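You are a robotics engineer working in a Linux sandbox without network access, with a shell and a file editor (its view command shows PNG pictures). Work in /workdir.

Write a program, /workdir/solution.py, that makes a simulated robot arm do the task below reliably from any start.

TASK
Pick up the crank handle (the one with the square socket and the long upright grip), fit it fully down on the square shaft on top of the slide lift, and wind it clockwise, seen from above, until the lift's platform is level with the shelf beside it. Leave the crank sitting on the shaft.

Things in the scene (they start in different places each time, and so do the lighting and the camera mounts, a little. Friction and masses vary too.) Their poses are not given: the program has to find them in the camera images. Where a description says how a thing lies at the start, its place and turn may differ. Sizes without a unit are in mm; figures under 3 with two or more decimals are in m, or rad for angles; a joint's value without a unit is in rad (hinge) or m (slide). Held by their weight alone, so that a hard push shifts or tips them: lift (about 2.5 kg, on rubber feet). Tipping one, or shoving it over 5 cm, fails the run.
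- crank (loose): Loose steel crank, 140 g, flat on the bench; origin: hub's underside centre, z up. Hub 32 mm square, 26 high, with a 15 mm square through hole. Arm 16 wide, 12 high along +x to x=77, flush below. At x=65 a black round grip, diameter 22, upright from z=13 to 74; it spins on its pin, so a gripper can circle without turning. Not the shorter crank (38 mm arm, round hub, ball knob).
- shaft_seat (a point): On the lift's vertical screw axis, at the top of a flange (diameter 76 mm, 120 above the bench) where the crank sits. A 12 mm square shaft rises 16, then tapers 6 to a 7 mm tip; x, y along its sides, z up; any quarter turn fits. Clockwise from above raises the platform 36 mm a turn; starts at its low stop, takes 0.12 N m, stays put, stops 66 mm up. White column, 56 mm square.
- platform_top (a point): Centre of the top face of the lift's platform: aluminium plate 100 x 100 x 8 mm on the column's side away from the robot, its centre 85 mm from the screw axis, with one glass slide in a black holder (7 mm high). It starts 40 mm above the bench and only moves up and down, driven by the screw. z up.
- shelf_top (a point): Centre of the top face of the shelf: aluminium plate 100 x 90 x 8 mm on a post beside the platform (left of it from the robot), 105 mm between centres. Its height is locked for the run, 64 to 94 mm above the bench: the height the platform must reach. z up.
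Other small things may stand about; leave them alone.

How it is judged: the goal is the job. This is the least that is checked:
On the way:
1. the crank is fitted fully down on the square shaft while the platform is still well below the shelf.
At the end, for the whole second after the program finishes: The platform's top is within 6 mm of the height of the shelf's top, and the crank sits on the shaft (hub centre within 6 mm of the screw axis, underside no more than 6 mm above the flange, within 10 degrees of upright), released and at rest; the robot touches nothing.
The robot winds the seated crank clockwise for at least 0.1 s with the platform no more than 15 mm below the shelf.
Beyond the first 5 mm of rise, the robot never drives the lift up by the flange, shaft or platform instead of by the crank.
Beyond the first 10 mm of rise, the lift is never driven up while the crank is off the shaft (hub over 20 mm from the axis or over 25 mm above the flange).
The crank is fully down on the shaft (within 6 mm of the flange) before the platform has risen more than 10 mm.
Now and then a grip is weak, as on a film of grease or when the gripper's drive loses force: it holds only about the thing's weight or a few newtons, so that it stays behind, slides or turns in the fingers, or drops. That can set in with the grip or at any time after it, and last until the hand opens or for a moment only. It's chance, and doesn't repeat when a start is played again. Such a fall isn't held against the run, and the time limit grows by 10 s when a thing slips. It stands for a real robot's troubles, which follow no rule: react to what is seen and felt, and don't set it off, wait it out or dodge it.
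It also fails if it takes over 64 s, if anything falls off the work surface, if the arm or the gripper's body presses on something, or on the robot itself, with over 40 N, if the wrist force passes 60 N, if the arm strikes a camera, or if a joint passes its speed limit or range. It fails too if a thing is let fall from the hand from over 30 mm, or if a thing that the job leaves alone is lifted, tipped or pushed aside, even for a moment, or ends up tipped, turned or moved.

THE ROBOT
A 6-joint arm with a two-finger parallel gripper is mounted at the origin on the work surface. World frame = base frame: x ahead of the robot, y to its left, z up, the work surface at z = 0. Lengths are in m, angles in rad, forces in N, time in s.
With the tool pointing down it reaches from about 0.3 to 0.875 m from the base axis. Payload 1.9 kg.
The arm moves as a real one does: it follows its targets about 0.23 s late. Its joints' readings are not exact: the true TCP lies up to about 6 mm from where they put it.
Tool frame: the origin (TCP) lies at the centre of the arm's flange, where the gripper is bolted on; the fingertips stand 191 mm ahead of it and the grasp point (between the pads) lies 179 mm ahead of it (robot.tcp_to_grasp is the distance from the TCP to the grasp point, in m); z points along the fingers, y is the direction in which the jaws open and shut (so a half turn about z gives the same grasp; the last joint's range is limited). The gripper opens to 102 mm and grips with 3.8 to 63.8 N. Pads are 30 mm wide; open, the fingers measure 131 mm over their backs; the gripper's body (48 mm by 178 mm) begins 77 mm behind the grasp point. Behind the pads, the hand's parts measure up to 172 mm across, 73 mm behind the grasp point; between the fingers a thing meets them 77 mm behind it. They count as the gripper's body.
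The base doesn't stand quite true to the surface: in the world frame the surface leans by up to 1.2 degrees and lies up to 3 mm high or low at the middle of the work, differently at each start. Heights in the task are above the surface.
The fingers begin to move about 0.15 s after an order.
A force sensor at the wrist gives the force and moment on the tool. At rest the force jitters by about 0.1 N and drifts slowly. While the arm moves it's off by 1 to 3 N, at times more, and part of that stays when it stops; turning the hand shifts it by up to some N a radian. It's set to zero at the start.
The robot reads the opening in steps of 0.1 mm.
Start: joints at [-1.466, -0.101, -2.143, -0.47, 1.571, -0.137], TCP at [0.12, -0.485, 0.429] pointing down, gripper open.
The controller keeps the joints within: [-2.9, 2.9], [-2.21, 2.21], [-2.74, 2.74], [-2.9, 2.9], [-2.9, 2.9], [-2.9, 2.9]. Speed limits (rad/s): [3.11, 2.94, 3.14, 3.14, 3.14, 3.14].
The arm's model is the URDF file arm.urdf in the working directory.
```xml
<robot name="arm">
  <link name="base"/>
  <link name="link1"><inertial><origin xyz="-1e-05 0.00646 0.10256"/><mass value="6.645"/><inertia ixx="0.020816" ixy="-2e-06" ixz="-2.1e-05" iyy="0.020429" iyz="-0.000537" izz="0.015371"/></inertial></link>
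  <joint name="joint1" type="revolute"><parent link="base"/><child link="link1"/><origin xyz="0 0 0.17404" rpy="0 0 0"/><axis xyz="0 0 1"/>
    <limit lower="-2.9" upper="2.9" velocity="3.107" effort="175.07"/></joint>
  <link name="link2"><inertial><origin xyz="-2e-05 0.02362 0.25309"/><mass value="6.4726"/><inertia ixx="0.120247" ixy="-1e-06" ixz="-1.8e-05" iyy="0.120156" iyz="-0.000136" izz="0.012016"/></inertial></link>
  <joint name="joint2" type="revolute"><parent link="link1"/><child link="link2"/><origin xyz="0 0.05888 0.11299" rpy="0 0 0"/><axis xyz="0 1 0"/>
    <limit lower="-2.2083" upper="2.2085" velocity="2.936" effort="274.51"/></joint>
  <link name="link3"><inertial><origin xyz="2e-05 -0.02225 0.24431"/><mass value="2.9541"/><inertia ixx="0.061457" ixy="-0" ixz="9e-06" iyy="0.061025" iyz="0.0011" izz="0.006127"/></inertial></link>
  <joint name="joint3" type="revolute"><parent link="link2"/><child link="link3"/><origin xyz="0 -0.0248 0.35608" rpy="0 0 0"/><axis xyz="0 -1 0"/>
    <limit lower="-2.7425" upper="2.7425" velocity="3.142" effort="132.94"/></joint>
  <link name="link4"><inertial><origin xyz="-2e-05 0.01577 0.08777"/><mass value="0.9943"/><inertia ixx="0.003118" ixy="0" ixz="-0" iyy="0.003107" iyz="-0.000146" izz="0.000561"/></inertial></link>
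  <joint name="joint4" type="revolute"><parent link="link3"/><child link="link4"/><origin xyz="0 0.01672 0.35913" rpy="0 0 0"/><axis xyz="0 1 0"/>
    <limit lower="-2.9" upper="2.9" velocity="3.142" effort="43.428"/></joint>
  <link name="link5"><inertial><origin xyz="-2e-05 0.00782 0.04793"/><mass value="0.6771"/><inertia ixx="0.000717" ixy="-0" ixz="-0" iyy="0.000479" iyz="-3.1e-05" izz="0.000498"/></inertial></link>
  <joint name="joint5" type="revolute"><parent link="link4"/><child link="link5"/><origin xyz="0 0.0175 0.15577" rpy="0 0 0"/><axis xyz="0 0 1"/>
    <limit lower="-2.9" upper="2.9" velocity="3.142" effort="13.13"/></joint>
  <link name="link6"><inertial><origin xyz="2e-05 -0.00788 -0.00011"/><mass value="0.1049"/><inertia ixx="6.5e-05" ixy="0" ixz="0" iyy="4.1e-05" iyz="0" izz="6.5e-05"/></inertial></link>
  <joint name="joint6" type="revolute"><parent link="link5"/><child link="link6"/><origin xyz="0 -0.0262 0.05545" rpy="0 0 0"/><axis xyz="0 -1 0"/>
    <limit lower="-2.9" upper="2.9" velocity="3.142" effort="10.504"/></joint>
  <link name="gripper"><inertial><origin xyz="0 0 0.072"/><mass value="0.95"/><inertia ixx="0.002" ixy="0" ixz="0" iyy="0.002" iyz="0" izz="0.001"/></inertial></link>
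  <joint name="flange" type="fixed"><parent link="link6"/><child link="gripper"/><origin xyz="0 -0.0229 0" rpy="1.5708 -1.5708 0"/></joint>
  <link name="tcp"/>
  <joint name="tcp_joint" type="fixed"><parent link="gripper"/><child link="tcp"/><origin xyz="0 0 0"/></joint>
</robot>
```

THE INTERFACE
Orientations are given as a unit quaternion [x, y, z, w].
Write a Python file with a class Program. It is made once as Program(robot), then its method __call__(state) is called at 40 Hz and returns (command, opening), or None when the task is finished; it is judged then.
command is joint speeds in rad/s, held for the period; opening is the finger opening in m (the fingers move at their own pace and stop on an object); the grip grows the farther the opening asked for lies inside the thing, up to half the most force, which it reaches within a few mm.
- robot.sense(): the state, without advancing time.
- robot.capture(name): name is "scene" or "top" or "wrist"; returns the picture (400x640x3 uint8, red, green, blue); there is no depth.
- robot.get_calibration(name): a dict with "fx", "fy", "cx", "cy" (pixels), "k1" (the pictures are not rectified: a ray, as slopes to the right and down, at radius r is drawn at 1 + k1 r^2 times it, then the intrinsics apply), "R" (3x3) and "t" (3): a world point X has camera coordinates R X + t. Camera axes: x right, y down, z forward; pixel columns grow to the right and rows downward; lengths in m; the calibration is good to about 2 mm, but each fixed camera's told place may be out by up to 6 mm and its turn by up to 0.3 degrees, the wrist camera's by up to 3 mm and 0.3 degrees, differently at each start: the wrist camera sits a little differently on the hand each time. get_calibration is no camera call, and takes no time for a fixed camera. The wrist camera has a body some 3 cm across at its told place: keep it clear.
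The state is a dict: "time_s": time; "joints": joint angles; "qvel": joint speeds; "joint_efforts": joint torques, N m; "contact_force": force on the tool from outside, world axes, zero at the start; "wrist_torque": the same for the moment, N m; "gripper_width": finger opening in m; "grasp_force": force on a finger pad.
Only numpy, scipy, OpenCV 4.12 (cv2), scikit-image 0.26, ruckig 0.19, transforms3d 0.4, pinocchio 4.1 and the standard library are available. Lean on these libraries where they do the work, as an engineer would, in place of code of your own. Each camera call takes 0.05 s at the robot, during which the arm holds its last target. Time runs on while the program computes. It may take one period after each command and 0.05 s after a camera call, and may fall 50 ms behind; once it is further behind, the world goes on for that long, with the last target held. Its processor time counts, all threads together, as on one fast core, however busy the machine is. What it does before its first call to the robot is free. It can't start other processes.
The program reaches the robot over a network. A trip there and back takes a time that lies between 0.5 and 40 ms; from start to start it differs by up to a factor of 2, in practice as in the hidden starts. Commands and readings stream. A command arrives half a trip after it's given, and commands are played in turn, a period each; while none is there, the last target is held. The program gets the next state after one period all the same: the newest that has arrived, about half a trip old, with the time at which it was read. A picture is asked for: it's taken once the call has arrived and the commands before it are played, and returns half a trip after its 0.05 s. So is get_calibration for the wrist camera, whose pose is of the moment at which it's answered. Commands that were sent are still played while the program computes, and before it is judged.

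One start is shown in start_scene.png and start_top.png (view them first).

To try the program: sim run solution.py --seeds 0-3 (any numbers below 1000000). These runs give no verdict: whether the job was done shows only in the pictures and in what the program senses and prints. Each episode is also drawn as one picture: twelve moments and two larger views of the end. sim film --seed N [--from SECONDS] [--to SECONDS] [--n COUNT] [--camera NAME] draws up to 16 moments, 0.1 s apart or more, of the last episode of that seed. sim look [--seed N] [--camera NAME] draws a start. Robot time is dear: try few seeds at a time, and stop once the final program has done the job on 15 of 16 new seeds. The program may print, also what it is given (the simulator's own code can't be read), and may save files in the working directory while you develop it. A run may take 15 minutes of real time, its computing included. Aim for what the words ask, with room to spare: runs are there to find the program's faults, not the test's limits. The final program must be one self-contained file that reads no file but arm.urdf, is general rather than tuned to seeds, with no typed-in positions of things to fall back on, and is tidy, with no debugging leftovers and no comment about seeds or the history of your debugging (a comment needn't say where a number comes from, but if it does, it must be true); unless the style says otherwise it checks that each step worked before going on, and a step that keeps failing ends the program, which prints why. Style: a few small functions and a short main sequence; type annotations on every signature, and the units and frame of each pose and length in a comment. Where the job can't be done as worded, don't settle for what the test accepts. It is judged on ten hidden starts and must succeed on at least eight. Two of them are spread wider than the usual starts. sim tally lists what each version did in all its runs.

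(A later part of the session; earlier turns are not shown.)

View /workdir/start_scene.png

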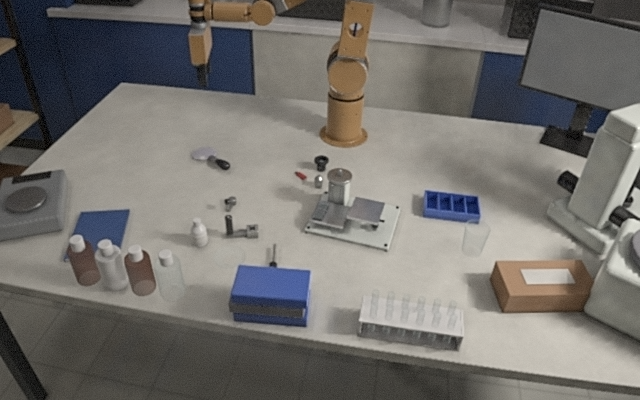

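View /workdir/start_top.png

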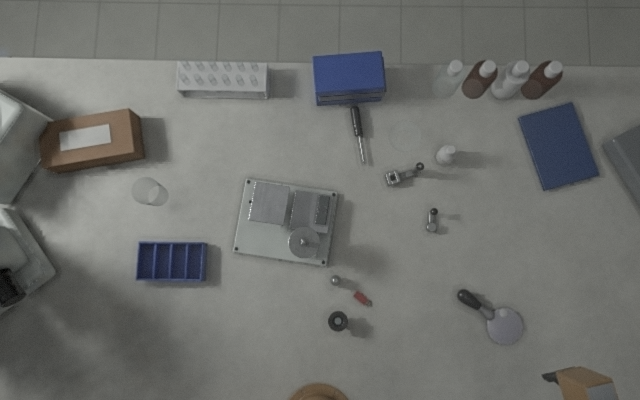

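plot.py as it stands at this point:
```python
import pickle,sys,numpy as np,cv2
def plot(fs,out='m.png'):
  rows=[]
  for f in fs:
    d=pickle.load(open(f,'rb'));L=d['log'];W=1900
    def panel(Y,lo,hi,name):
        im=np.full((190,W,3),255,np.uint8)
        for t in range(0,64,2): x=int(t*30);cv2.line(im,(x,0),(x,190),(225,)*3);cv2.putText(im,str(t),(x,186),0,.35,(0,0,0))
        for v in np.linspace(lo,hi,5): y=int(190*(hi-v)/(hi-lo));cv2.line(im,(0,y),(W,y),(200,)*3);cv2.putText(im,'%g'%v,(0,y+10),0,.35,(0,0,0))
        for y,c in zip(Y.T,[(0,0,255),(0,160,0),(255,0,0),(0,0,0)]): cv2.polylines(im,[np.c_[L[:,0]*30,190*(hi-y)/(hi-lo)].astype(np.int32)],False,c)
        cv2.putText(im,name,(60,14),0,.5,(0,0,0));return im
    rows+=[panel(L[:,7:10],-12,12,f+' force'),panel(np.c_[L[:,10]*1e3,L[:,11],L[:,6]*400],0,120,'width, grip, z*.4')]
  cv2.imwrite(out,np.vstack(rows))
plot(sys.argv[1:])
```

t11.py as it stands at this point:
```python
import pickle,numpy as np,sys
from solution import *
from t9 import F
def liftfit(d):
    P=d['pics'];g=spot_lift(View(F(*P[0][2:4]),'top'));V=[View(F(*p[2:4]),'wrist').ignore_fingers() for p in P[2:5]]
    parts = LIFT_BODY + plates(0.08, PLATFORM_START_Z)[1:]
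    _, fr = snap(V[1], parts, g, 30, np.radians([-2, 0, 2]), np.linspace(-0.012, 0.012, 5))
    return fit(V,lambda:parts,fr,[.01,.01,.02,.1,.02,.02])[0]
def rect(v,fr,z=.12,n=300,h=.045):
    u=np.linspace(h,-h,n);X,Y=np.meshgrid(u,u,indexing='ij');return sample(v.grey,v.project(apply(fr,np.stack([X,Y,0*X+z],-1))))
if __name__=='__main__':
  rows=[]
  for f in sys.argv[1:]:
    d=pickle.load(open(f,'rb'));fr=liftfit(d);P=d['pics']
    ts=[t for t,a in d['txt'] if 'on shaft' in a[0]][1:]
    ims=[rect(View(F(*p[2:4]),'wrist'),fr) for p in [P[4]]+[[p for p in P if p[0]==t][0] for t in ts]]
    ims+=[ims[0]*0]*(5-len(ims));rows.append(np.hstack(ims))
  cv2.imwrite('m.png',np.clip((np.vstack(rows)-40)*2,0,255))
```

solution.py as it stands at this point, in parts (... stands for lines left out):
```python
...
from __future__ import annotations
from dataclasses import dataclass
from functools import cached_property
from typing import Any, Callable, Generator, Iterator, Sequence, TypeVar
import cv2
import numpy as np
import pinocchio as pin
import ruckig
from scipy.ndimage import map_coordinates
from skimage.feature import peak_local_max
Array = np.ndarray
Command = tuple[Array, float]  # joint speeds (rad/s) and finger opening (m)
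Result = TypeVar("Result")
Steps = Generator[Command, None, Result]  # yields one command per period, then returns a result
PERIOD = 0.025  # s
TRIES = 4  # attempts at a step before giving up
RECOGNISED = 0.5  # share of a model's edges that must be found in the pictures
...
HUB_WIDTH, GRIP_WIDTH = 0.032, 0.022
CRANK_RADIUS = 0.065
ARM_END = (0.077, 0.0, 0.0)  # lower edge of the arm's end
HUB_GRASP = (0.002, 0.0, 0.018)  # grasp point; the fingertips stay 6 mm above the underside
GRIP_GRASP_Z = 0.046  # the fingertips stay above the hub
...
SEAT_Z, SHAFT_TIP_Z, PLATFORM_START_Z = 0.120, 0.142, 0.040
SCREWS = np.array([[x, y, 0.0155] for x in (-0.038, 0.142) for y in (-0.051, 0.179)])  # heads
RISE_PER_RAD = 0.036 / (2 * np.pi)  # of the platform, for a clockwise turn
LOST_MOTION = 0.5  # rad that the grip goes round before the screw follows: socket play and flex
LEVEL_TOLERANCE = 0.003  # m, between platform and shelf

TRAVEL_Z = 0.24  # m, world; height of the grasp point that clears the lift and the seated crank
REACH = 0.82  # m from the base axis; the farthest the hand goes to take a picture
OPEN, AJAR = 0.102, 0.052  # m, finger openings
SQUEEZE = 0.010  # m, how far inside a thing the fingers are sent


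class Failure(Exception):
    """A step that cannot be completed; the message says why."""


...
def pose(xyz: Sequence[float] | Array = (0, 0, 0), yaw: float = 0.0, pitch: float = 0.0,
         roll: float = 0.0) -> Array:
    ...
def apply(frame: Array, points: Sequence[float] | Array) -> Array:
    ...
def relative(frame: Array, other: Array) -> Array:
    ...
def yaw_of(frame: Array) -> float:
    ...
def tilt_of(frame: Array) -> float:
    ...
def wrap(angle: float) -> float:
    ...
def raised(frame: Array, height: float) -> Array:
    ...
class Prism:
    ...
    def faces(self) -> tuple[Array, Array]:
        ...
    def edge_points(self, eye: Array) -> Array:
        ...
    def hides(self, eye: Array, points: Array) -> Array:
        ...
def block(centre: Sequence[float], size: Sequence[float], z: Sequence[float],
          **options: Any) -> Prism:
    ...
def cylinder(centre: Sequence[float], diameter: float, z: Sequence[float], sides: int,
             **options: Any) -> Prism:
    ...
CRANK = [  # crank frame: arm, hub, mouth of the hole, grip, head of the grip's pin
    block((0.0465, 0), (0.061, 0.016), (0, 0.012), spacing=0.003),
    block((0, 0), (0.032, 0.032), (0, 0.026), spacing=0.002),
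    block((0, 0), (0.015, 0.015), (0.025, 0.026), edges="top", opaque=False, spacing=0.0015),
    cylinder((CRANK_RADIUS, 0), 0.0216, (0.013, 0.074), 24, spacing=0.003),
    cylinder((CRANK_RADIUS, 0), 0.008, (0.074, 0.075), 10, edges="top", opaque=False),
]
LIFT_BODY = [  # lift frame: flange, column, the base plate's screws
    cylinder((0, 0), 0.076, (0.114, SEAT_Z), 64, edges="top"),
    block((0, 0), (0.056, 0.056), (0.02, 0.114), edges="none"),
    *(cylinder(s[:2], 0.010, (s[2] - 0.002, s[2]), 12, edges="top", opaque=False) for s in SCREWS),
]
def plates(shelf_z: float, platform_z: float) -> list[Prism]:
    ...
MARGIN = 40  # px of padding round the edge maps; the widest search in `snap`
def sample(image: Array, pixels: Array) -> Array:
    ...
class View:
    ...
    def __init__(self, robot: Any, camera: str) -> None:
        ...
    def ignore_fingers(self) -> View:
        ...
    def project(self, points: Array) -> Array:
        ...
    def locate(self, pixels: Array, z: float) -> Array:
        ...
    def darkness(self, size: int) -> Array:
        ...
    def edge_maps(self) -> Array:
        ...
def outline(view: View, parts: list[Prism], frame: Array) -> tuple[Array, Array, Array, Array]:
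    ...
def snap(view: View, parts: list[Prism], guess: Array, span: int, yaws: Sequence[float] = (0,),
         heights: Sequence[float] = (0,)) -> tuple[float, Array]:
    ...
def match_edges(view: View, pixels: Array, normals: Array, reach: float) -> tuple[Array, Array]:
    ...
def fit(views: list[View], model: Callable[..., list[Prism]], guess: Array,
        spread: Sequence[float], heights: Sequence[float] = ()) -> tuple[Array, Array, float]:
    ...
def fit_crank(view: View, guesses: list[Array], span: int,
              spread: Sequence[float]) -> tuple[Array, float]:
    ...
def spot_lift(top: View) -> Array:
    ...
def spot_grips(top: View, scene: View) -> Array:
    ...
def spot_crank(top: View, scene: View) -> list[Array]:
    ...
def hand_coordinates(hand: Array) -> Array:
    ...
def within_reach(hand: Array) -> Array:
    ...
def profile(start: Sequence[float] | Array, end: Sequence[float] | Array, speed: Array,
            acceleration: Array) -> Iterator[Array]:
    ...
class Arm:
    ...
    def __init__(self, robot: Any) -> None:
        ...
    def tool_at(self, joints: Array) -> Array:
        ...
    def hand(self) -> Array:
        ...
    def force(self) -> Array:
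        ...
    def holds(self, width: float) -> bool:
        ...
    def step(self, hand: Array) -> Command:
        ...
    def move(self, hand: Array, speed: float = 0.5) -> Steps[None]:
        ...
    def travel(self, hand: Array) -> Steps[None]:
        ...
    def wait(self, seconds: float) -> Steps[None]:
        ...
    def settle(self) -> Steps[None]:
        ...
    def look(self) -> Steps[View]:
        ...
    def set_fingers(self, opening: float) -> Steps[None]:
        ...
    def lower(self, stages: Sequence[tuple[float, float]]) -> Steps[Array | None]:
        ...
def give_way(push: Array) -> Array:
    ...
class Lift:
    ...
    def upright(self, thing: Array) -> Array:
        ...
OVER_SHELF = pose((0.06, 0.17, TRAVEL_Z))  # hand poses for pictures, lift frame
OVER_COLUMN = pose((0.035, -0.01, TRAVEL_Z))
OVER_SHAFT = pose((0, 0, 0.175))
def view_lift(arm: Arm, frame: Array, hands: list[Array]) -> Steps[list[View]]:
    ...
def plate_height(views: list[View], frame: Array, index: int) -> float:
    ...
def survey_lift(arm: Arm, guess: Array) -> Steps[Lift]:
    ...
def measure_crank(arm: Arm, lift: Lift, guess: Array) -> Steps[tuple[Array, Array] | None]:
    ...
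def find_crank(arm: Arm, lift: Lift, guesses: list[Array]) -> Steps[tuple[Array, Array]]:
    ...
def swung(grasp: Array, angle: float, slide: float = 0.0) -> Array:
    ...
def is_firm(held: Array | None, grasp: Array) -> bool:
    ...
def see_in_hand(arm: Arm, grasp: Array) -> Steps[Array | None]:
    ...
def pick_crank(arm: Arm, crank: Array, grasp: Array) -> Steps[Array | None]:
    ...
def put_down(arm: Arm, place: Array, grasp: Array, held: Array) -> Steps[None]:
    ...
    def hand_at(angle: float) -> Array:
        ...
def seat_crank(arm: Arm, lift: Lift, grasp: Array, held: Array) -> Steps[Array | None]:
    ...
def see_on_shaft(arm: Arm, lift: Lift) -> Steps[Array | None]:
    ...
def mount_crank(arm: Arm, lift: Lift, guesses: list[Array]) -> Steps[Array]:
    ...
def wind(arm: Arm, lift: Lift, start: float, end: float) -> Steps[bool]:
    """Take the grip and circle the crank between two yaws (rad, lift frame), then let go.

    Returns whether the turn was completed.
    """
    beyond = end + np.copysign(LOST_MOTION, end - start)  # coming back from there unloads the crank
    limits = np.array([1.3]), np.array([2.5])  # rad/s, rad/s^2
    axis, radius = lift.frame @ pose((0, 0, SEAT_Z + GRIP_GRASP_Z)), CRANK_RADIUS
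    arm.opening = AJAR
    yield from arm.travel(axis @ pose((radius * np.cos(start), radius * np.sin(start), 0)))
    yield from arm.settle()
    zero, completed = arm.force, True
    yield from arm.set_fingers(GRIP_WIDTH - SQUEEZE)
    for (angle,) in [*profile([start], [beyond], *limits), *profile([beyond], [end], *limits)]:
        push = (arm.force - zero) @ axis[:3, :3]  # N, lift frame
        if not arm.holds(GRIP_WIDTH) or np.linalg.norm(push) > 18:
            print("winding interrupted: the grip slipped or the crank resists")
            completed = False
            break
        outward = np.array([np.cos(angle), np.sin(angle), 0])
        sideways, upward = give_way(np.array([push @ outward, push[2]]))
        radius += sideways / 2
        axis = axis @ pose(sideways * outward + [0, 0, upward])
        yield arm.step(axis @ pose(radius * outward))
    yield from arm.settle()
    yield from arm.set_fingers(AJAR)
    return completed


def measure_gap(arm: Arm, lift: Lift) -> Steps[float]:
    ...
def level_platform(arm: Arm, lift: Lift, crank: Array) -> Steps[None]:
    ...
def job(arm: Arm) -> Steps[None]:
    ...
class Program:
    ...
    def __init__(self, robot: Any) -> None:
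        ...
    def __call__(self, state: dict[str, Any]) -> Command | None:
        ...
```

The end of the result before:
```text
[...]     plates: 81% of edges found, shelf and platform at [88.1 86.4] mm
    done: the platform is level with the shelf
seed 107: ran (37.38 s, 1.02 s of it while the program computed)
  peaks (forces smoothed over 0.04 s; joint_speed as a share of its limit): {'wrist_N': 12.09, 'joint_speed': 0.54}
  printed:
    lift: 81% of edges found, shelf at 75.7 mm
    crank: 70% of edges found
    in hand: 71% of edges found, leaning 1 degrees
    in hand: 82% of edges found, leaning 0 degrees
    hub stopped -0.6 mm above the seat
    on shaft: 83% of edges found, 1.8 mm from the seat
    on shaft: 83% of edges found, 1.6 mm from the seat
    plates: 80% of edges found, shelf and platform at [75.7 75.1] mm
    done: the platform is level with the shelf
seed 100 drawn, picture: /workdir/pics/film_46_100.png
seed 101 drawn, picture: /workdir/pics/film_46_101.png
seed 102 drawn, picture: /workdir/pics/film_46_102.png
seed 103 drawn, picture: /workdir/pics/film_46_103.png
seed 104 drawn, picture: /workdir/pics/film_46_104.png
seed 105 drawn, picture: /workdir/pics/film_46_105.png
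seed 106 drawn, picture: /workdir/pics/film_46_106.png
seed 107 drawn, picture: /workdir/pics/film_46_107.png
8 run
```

```bash
cd /workdir; sim film --seed 105 --from 23.2 --to 26.5 --n 16 --camera wrist; grep -c '^$' solution.py; grep -n '^def \|^class ' solution.py | awk '{print $1,$2}' | cut -d'(' -f1 | tr '\n' ' '
```

View /workdir/pics/film_46_105.png

```text
picture: /workdir/pics/part_2_105.png
143
52:class Failure 58:def pose 67:def apply 72:def relative 77:def yaw_of 82:def tilt_of 87:def wrap 92:def raised 100:class Prism: 145:def block 152:def cylinder 174:def plates 185:def sample 190:class View: 241:def outline 258:def snap 285:def match_edges 301:def fit 334:def fit_crank 342:def spot_lift 359:def spot_grips 374:def spot_crank 392:def hand_coordinates 399:def within_reach 405:def profile 419:class Arm: 529:def give_way 537:class Lift: 553:def view_lift 562:def plate_height 568:def survey_lift 585:def measure_crank 603:def find_crank 617:def swung 622:def is_firm 627:def see_in_hand 644:def pick_crank 655:def put_down 680:def seat_crank 702:def see_on_shaft 716:def mount_crank 734:def wind 763:def measure_gap 775:def level_platform 792:def job 802:class Program:
```

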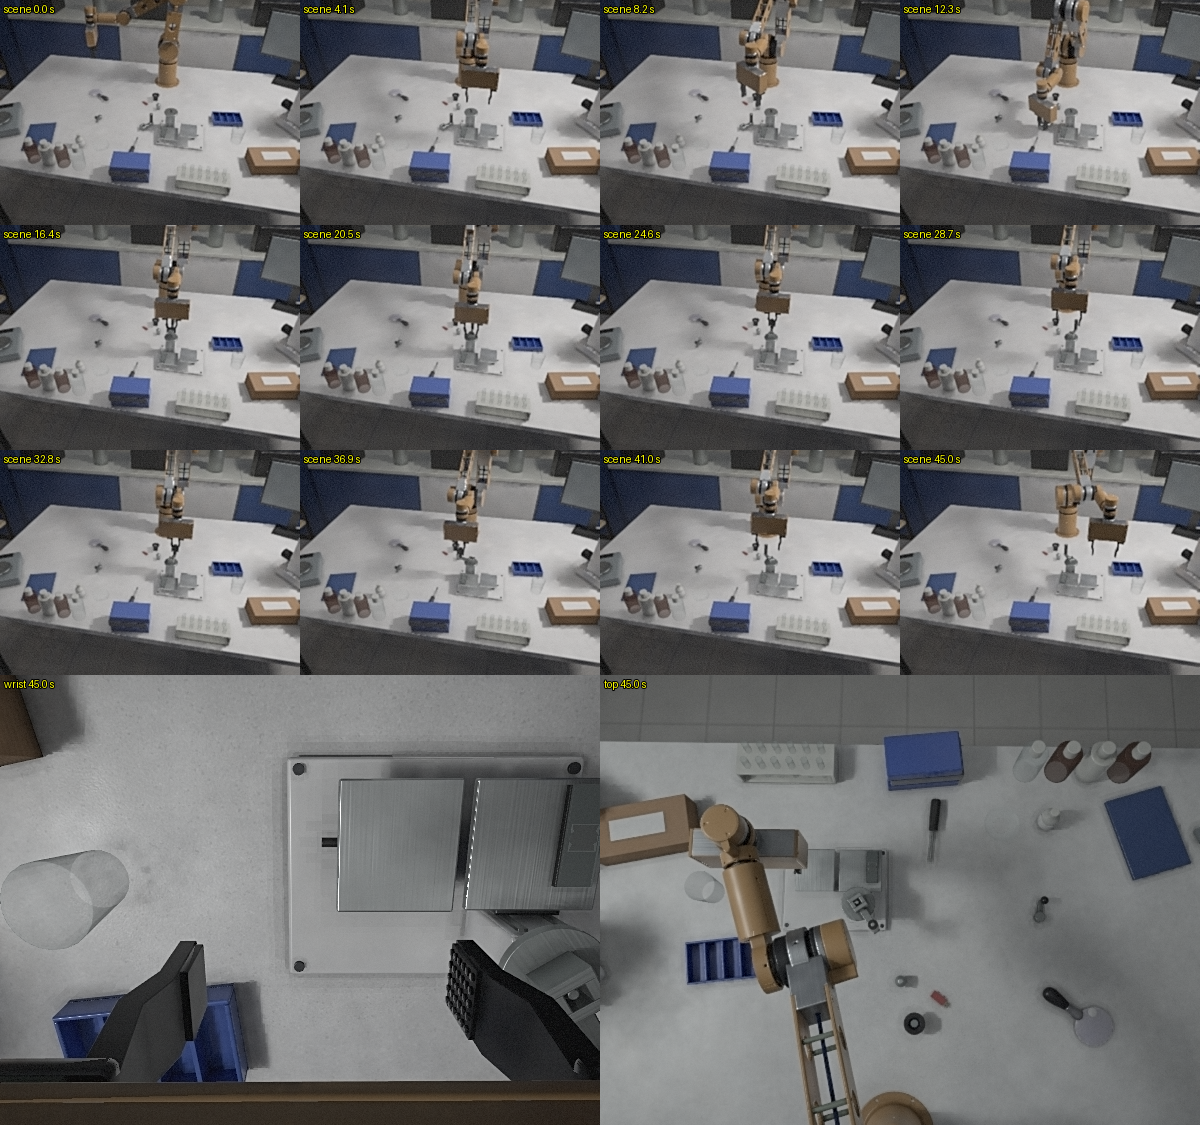

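View /workdir/pics/part_2_105.png

```bash
cd /workdir; mv rec/* old; cat solution.py wrap.txt > dev.py; sim run dev.py --seeds 105; python3 plot.py rec/* old/9941167271.pkl old/759785092.pkl
```

View /workdir/m.png

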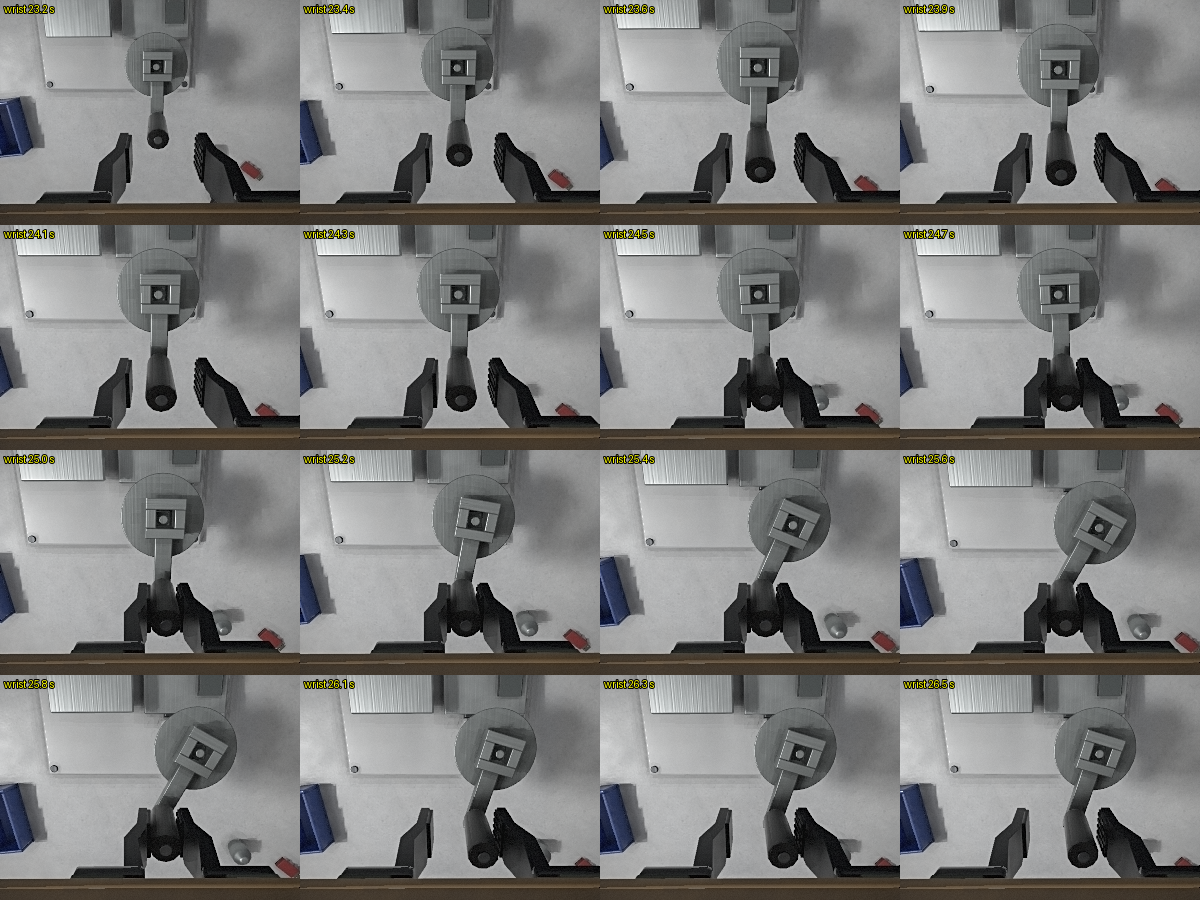

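```text
seed 105: ran (44.71 s, 1.52 s of it while the program computed)
  peaks (forces smoothed over 0.04 s; joint_speed as a share of its limit): {'wrist_N': 17.67, 'joint_speed': 0.39}
  printed:
    5.8 lift: 77% of edges found, shelf at 72.4 mm
    9.3 crank: 79% of edges found
    12.7 in hand: 79% of edges found, leaning 1 degrees
    15.0 in hand: 94% of edges found, leaning 1 degrees
    19.6 hub stopped 0.5 mm above the seat
    21.8 on shaft: 83% of edges found, 1.6 mm from the seat
    24.9 winding interrupted: the grip slipped or the crank resists
    27.8 on shaft: 76% of edges found, 1.7 mm from the seat
    29.8 plates: 78% of edges found, shelf and platform at [72.3 39. ] mm
    38.0 winding interrupted: the grip slipped or the crank resists
    40.9 on shaft: 79% of edges found, 2.8 mm from the seat
    43.1 plates: 78% of edges found, shelf and platform at [72.5 70.4] mm
    43.1 done: the platform is level with the shelf
    43.1 rec/1222610453.pkl
seed 105 drawn, picture: /workdir/pics/film_47_105.png
1 run
```

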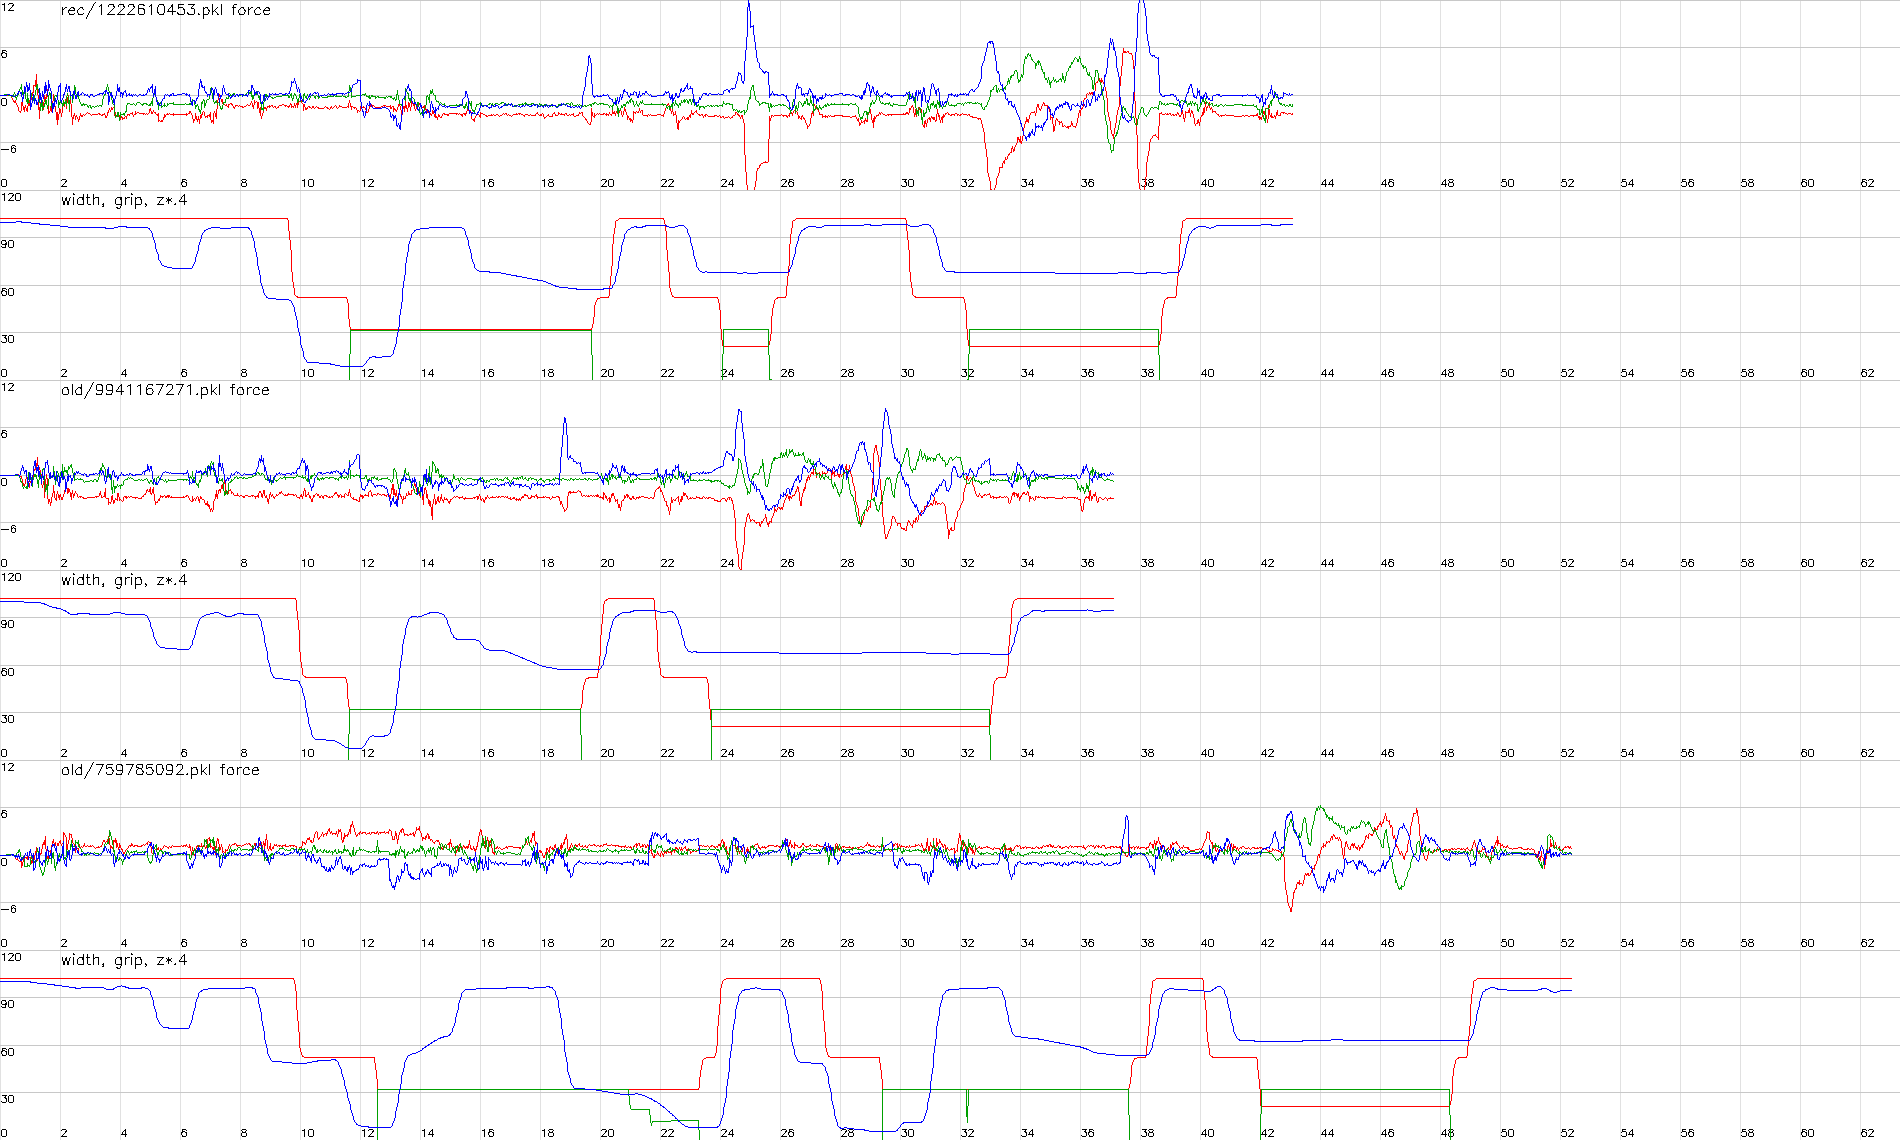

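```bash
cd /workdir; python3 - <<'E'
s=open('solution.py').read()
def rep(a,b):
    global s
    assert s.count(a)==1,a
    s=s.replace(a,b)
rep('''    yield from arm.set_fingers(GRIP_WIDTH - SQUEEZE)
''','''    yield from arm.set_fingers(GRIP_WIDTH - SQUEEZE)
    axis = raised(axis, EASE)
    yield from arm.move(raised(arm.target, EASE))
''')
rep("SQUEEZE = 0.010","EASE = 0.0015  # m; held this high, the hub isn't pressed on the flange when the hand dips in a turn\nSQUEEZE = 0.010")
rep('''    for (angle,) in [*profile([start]''','''    for (angle,) in [*profile([start]''')
rep('''            print("winding interrupted: the grip slipped or the crank resists")
''','''            print("the crank resists" if arm.holds(GRIP_WIDTH) else "the grip slipped out of the fingers")
''')
open('solution.py','w').write(s)
E
mv rec/* old; cat solution.py wrap.txt > dev.py; sim run dev.py --seeds 105,6,0; python3 plot.py rec/*; python3 - <<'E'
from t11 import *
import glob
for f in sorted(glob.glob('rec/*')):
    d=pickle.load(open(f,'rb'));fr=liftfit(d);L=d['log'];k=(abs(L[:,10]-.0215)<.001)&(L[:,11]>20);z=apply(np.linalg.inv(fr),L[k,4:7])[:,2]*1e3;print(np.round(z[::12]-z[0],1))
E
```

View /workdir/m.png

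```text
seed 105: ran (36.95 s, 1.11 s of it while the program computed)
  peaks (forces smoothed over 0.04 s; joint_speed as a share of its limit): {'wrist_N': 18.03, 'joint_speed': 0.39}
  printed:
    5.9 lift: 77% of edges found, shelf at 72.4 mm
    9.4 crank: 79% of edges found
    12.7 in hand: 81% of edges found, leaning 1 degrees
    15.1 in hand: 94% of edges found, leaning 1 degrees
    19.5 hub stopped 0.4 mm above the seat
    21.7 on shaft: 85% of edges found, 1.8 mm from the seat
    30.3 the crank resists
    33.3 on shaft: 81% of edges found, 3.1 mm from the seat
    35.2 plates: 80% of edges found, shelf and platform at [72.5 70.3] mm
    35.2 done: the platform is level with the shelf
    35.2 rec/1343558476.pkl
seed 6: ran (39.8 s, 0.85 s of it while the program computed)
  peaks (forces smoothed over 0.04 s; joint_speed as a share of its limit): {'wrist_N': 8.73, 'joint_speed': 0.37}
  printed:
    5.9 lift: 85% of edges found, shelf at 91.8 mm
    9.8 crank: 82% of edges found
    13.1 in hand: 78% of edges found, leaning 1 degrees
    15.7 in hand: 88% of edges found, leaning 1 degrees
    20.1 hub stopped 0.1 mm above the seat
    22.3 on shaft: 86% of edges found, 1.8 mm from the seat
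    36.3 on shaft: 84% of edges found, 3.2 mm from the seat
    38.2 plates: 79% of edges found, shelf and platform at [91.3 91.7] mm
    38.2 done: the platform is level with the shelf
    38.2 rec/1351178692.pkl
seed 0: ran (39.07 s, 0.88 s of it while the program computed)
  peaks (forces smoothed over 0.04 s; joint_speed as a share of its limit): {'wrist_N': 9.81, 'joint_speed': 0.45}
  printed:
    6.0 lift: 80% of edges found, shelf at 85.7 mm
    10.0 crank: 79% of edges found
    13.3 in hand: 73% of edges found, leaning 0 degrees
    16.0 in hand: 81% of edges found, leaning 0 degrees
    20.5 hub stopped 0.1 mm above the seat
    22.5 on shaft: 86% of edges found, 1.6 mm from the seat
    35.6 on shaft: 77% of edges found, 1.3 mm from the seat
    37.5 plates: 84% of edges found, shelf and platform at [85.9 83.8] mm
    37.5 done: the platform is level with the shelf
    37.5 rec/1346463528.pkl
seed 0 drawn, picture: /workdir/pics/film_50_0.png
seed 6 drawn, picture: /workdir/pics/film_50_6.png
seed 105 drawn, picture: /workdir/pics/film_50_105.png
3 run
[ 0.  -0.   0.5  1.6  0.5  0.8  0.8  0.3  0.6  0.1 -0.8 -1.8 -1.6 -1.4 -1.  -0.8 -0.7 -0.4 -0.3  0.  -0.5 -0.2 -0.1]
[ 0.  -0.   0.8  0.7  1.3  1.7  1.6  1.3  1.1  1.2  1.3  1.4  1.5  1.6  1.5  1.7  1.6  1.4  1.   1.1  1.2  1.2  1.1  1.2  1.1  1.1  1.1  0.7  0.9  1.2]
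[ 0.  -0.   0.7  1.1  0.3  0.3  0.2 -0.3 -0.6 -1.  -1.  -1.  -0.5 -0.3  0.   0.1  0.1  0.   0.  -0.2 -0.6 -0.6 -0.3 -0.6 -0.3 -0.4 -0.6 -1.1 -0.9 -0.8 -1.  -1.3 -1.1]
```

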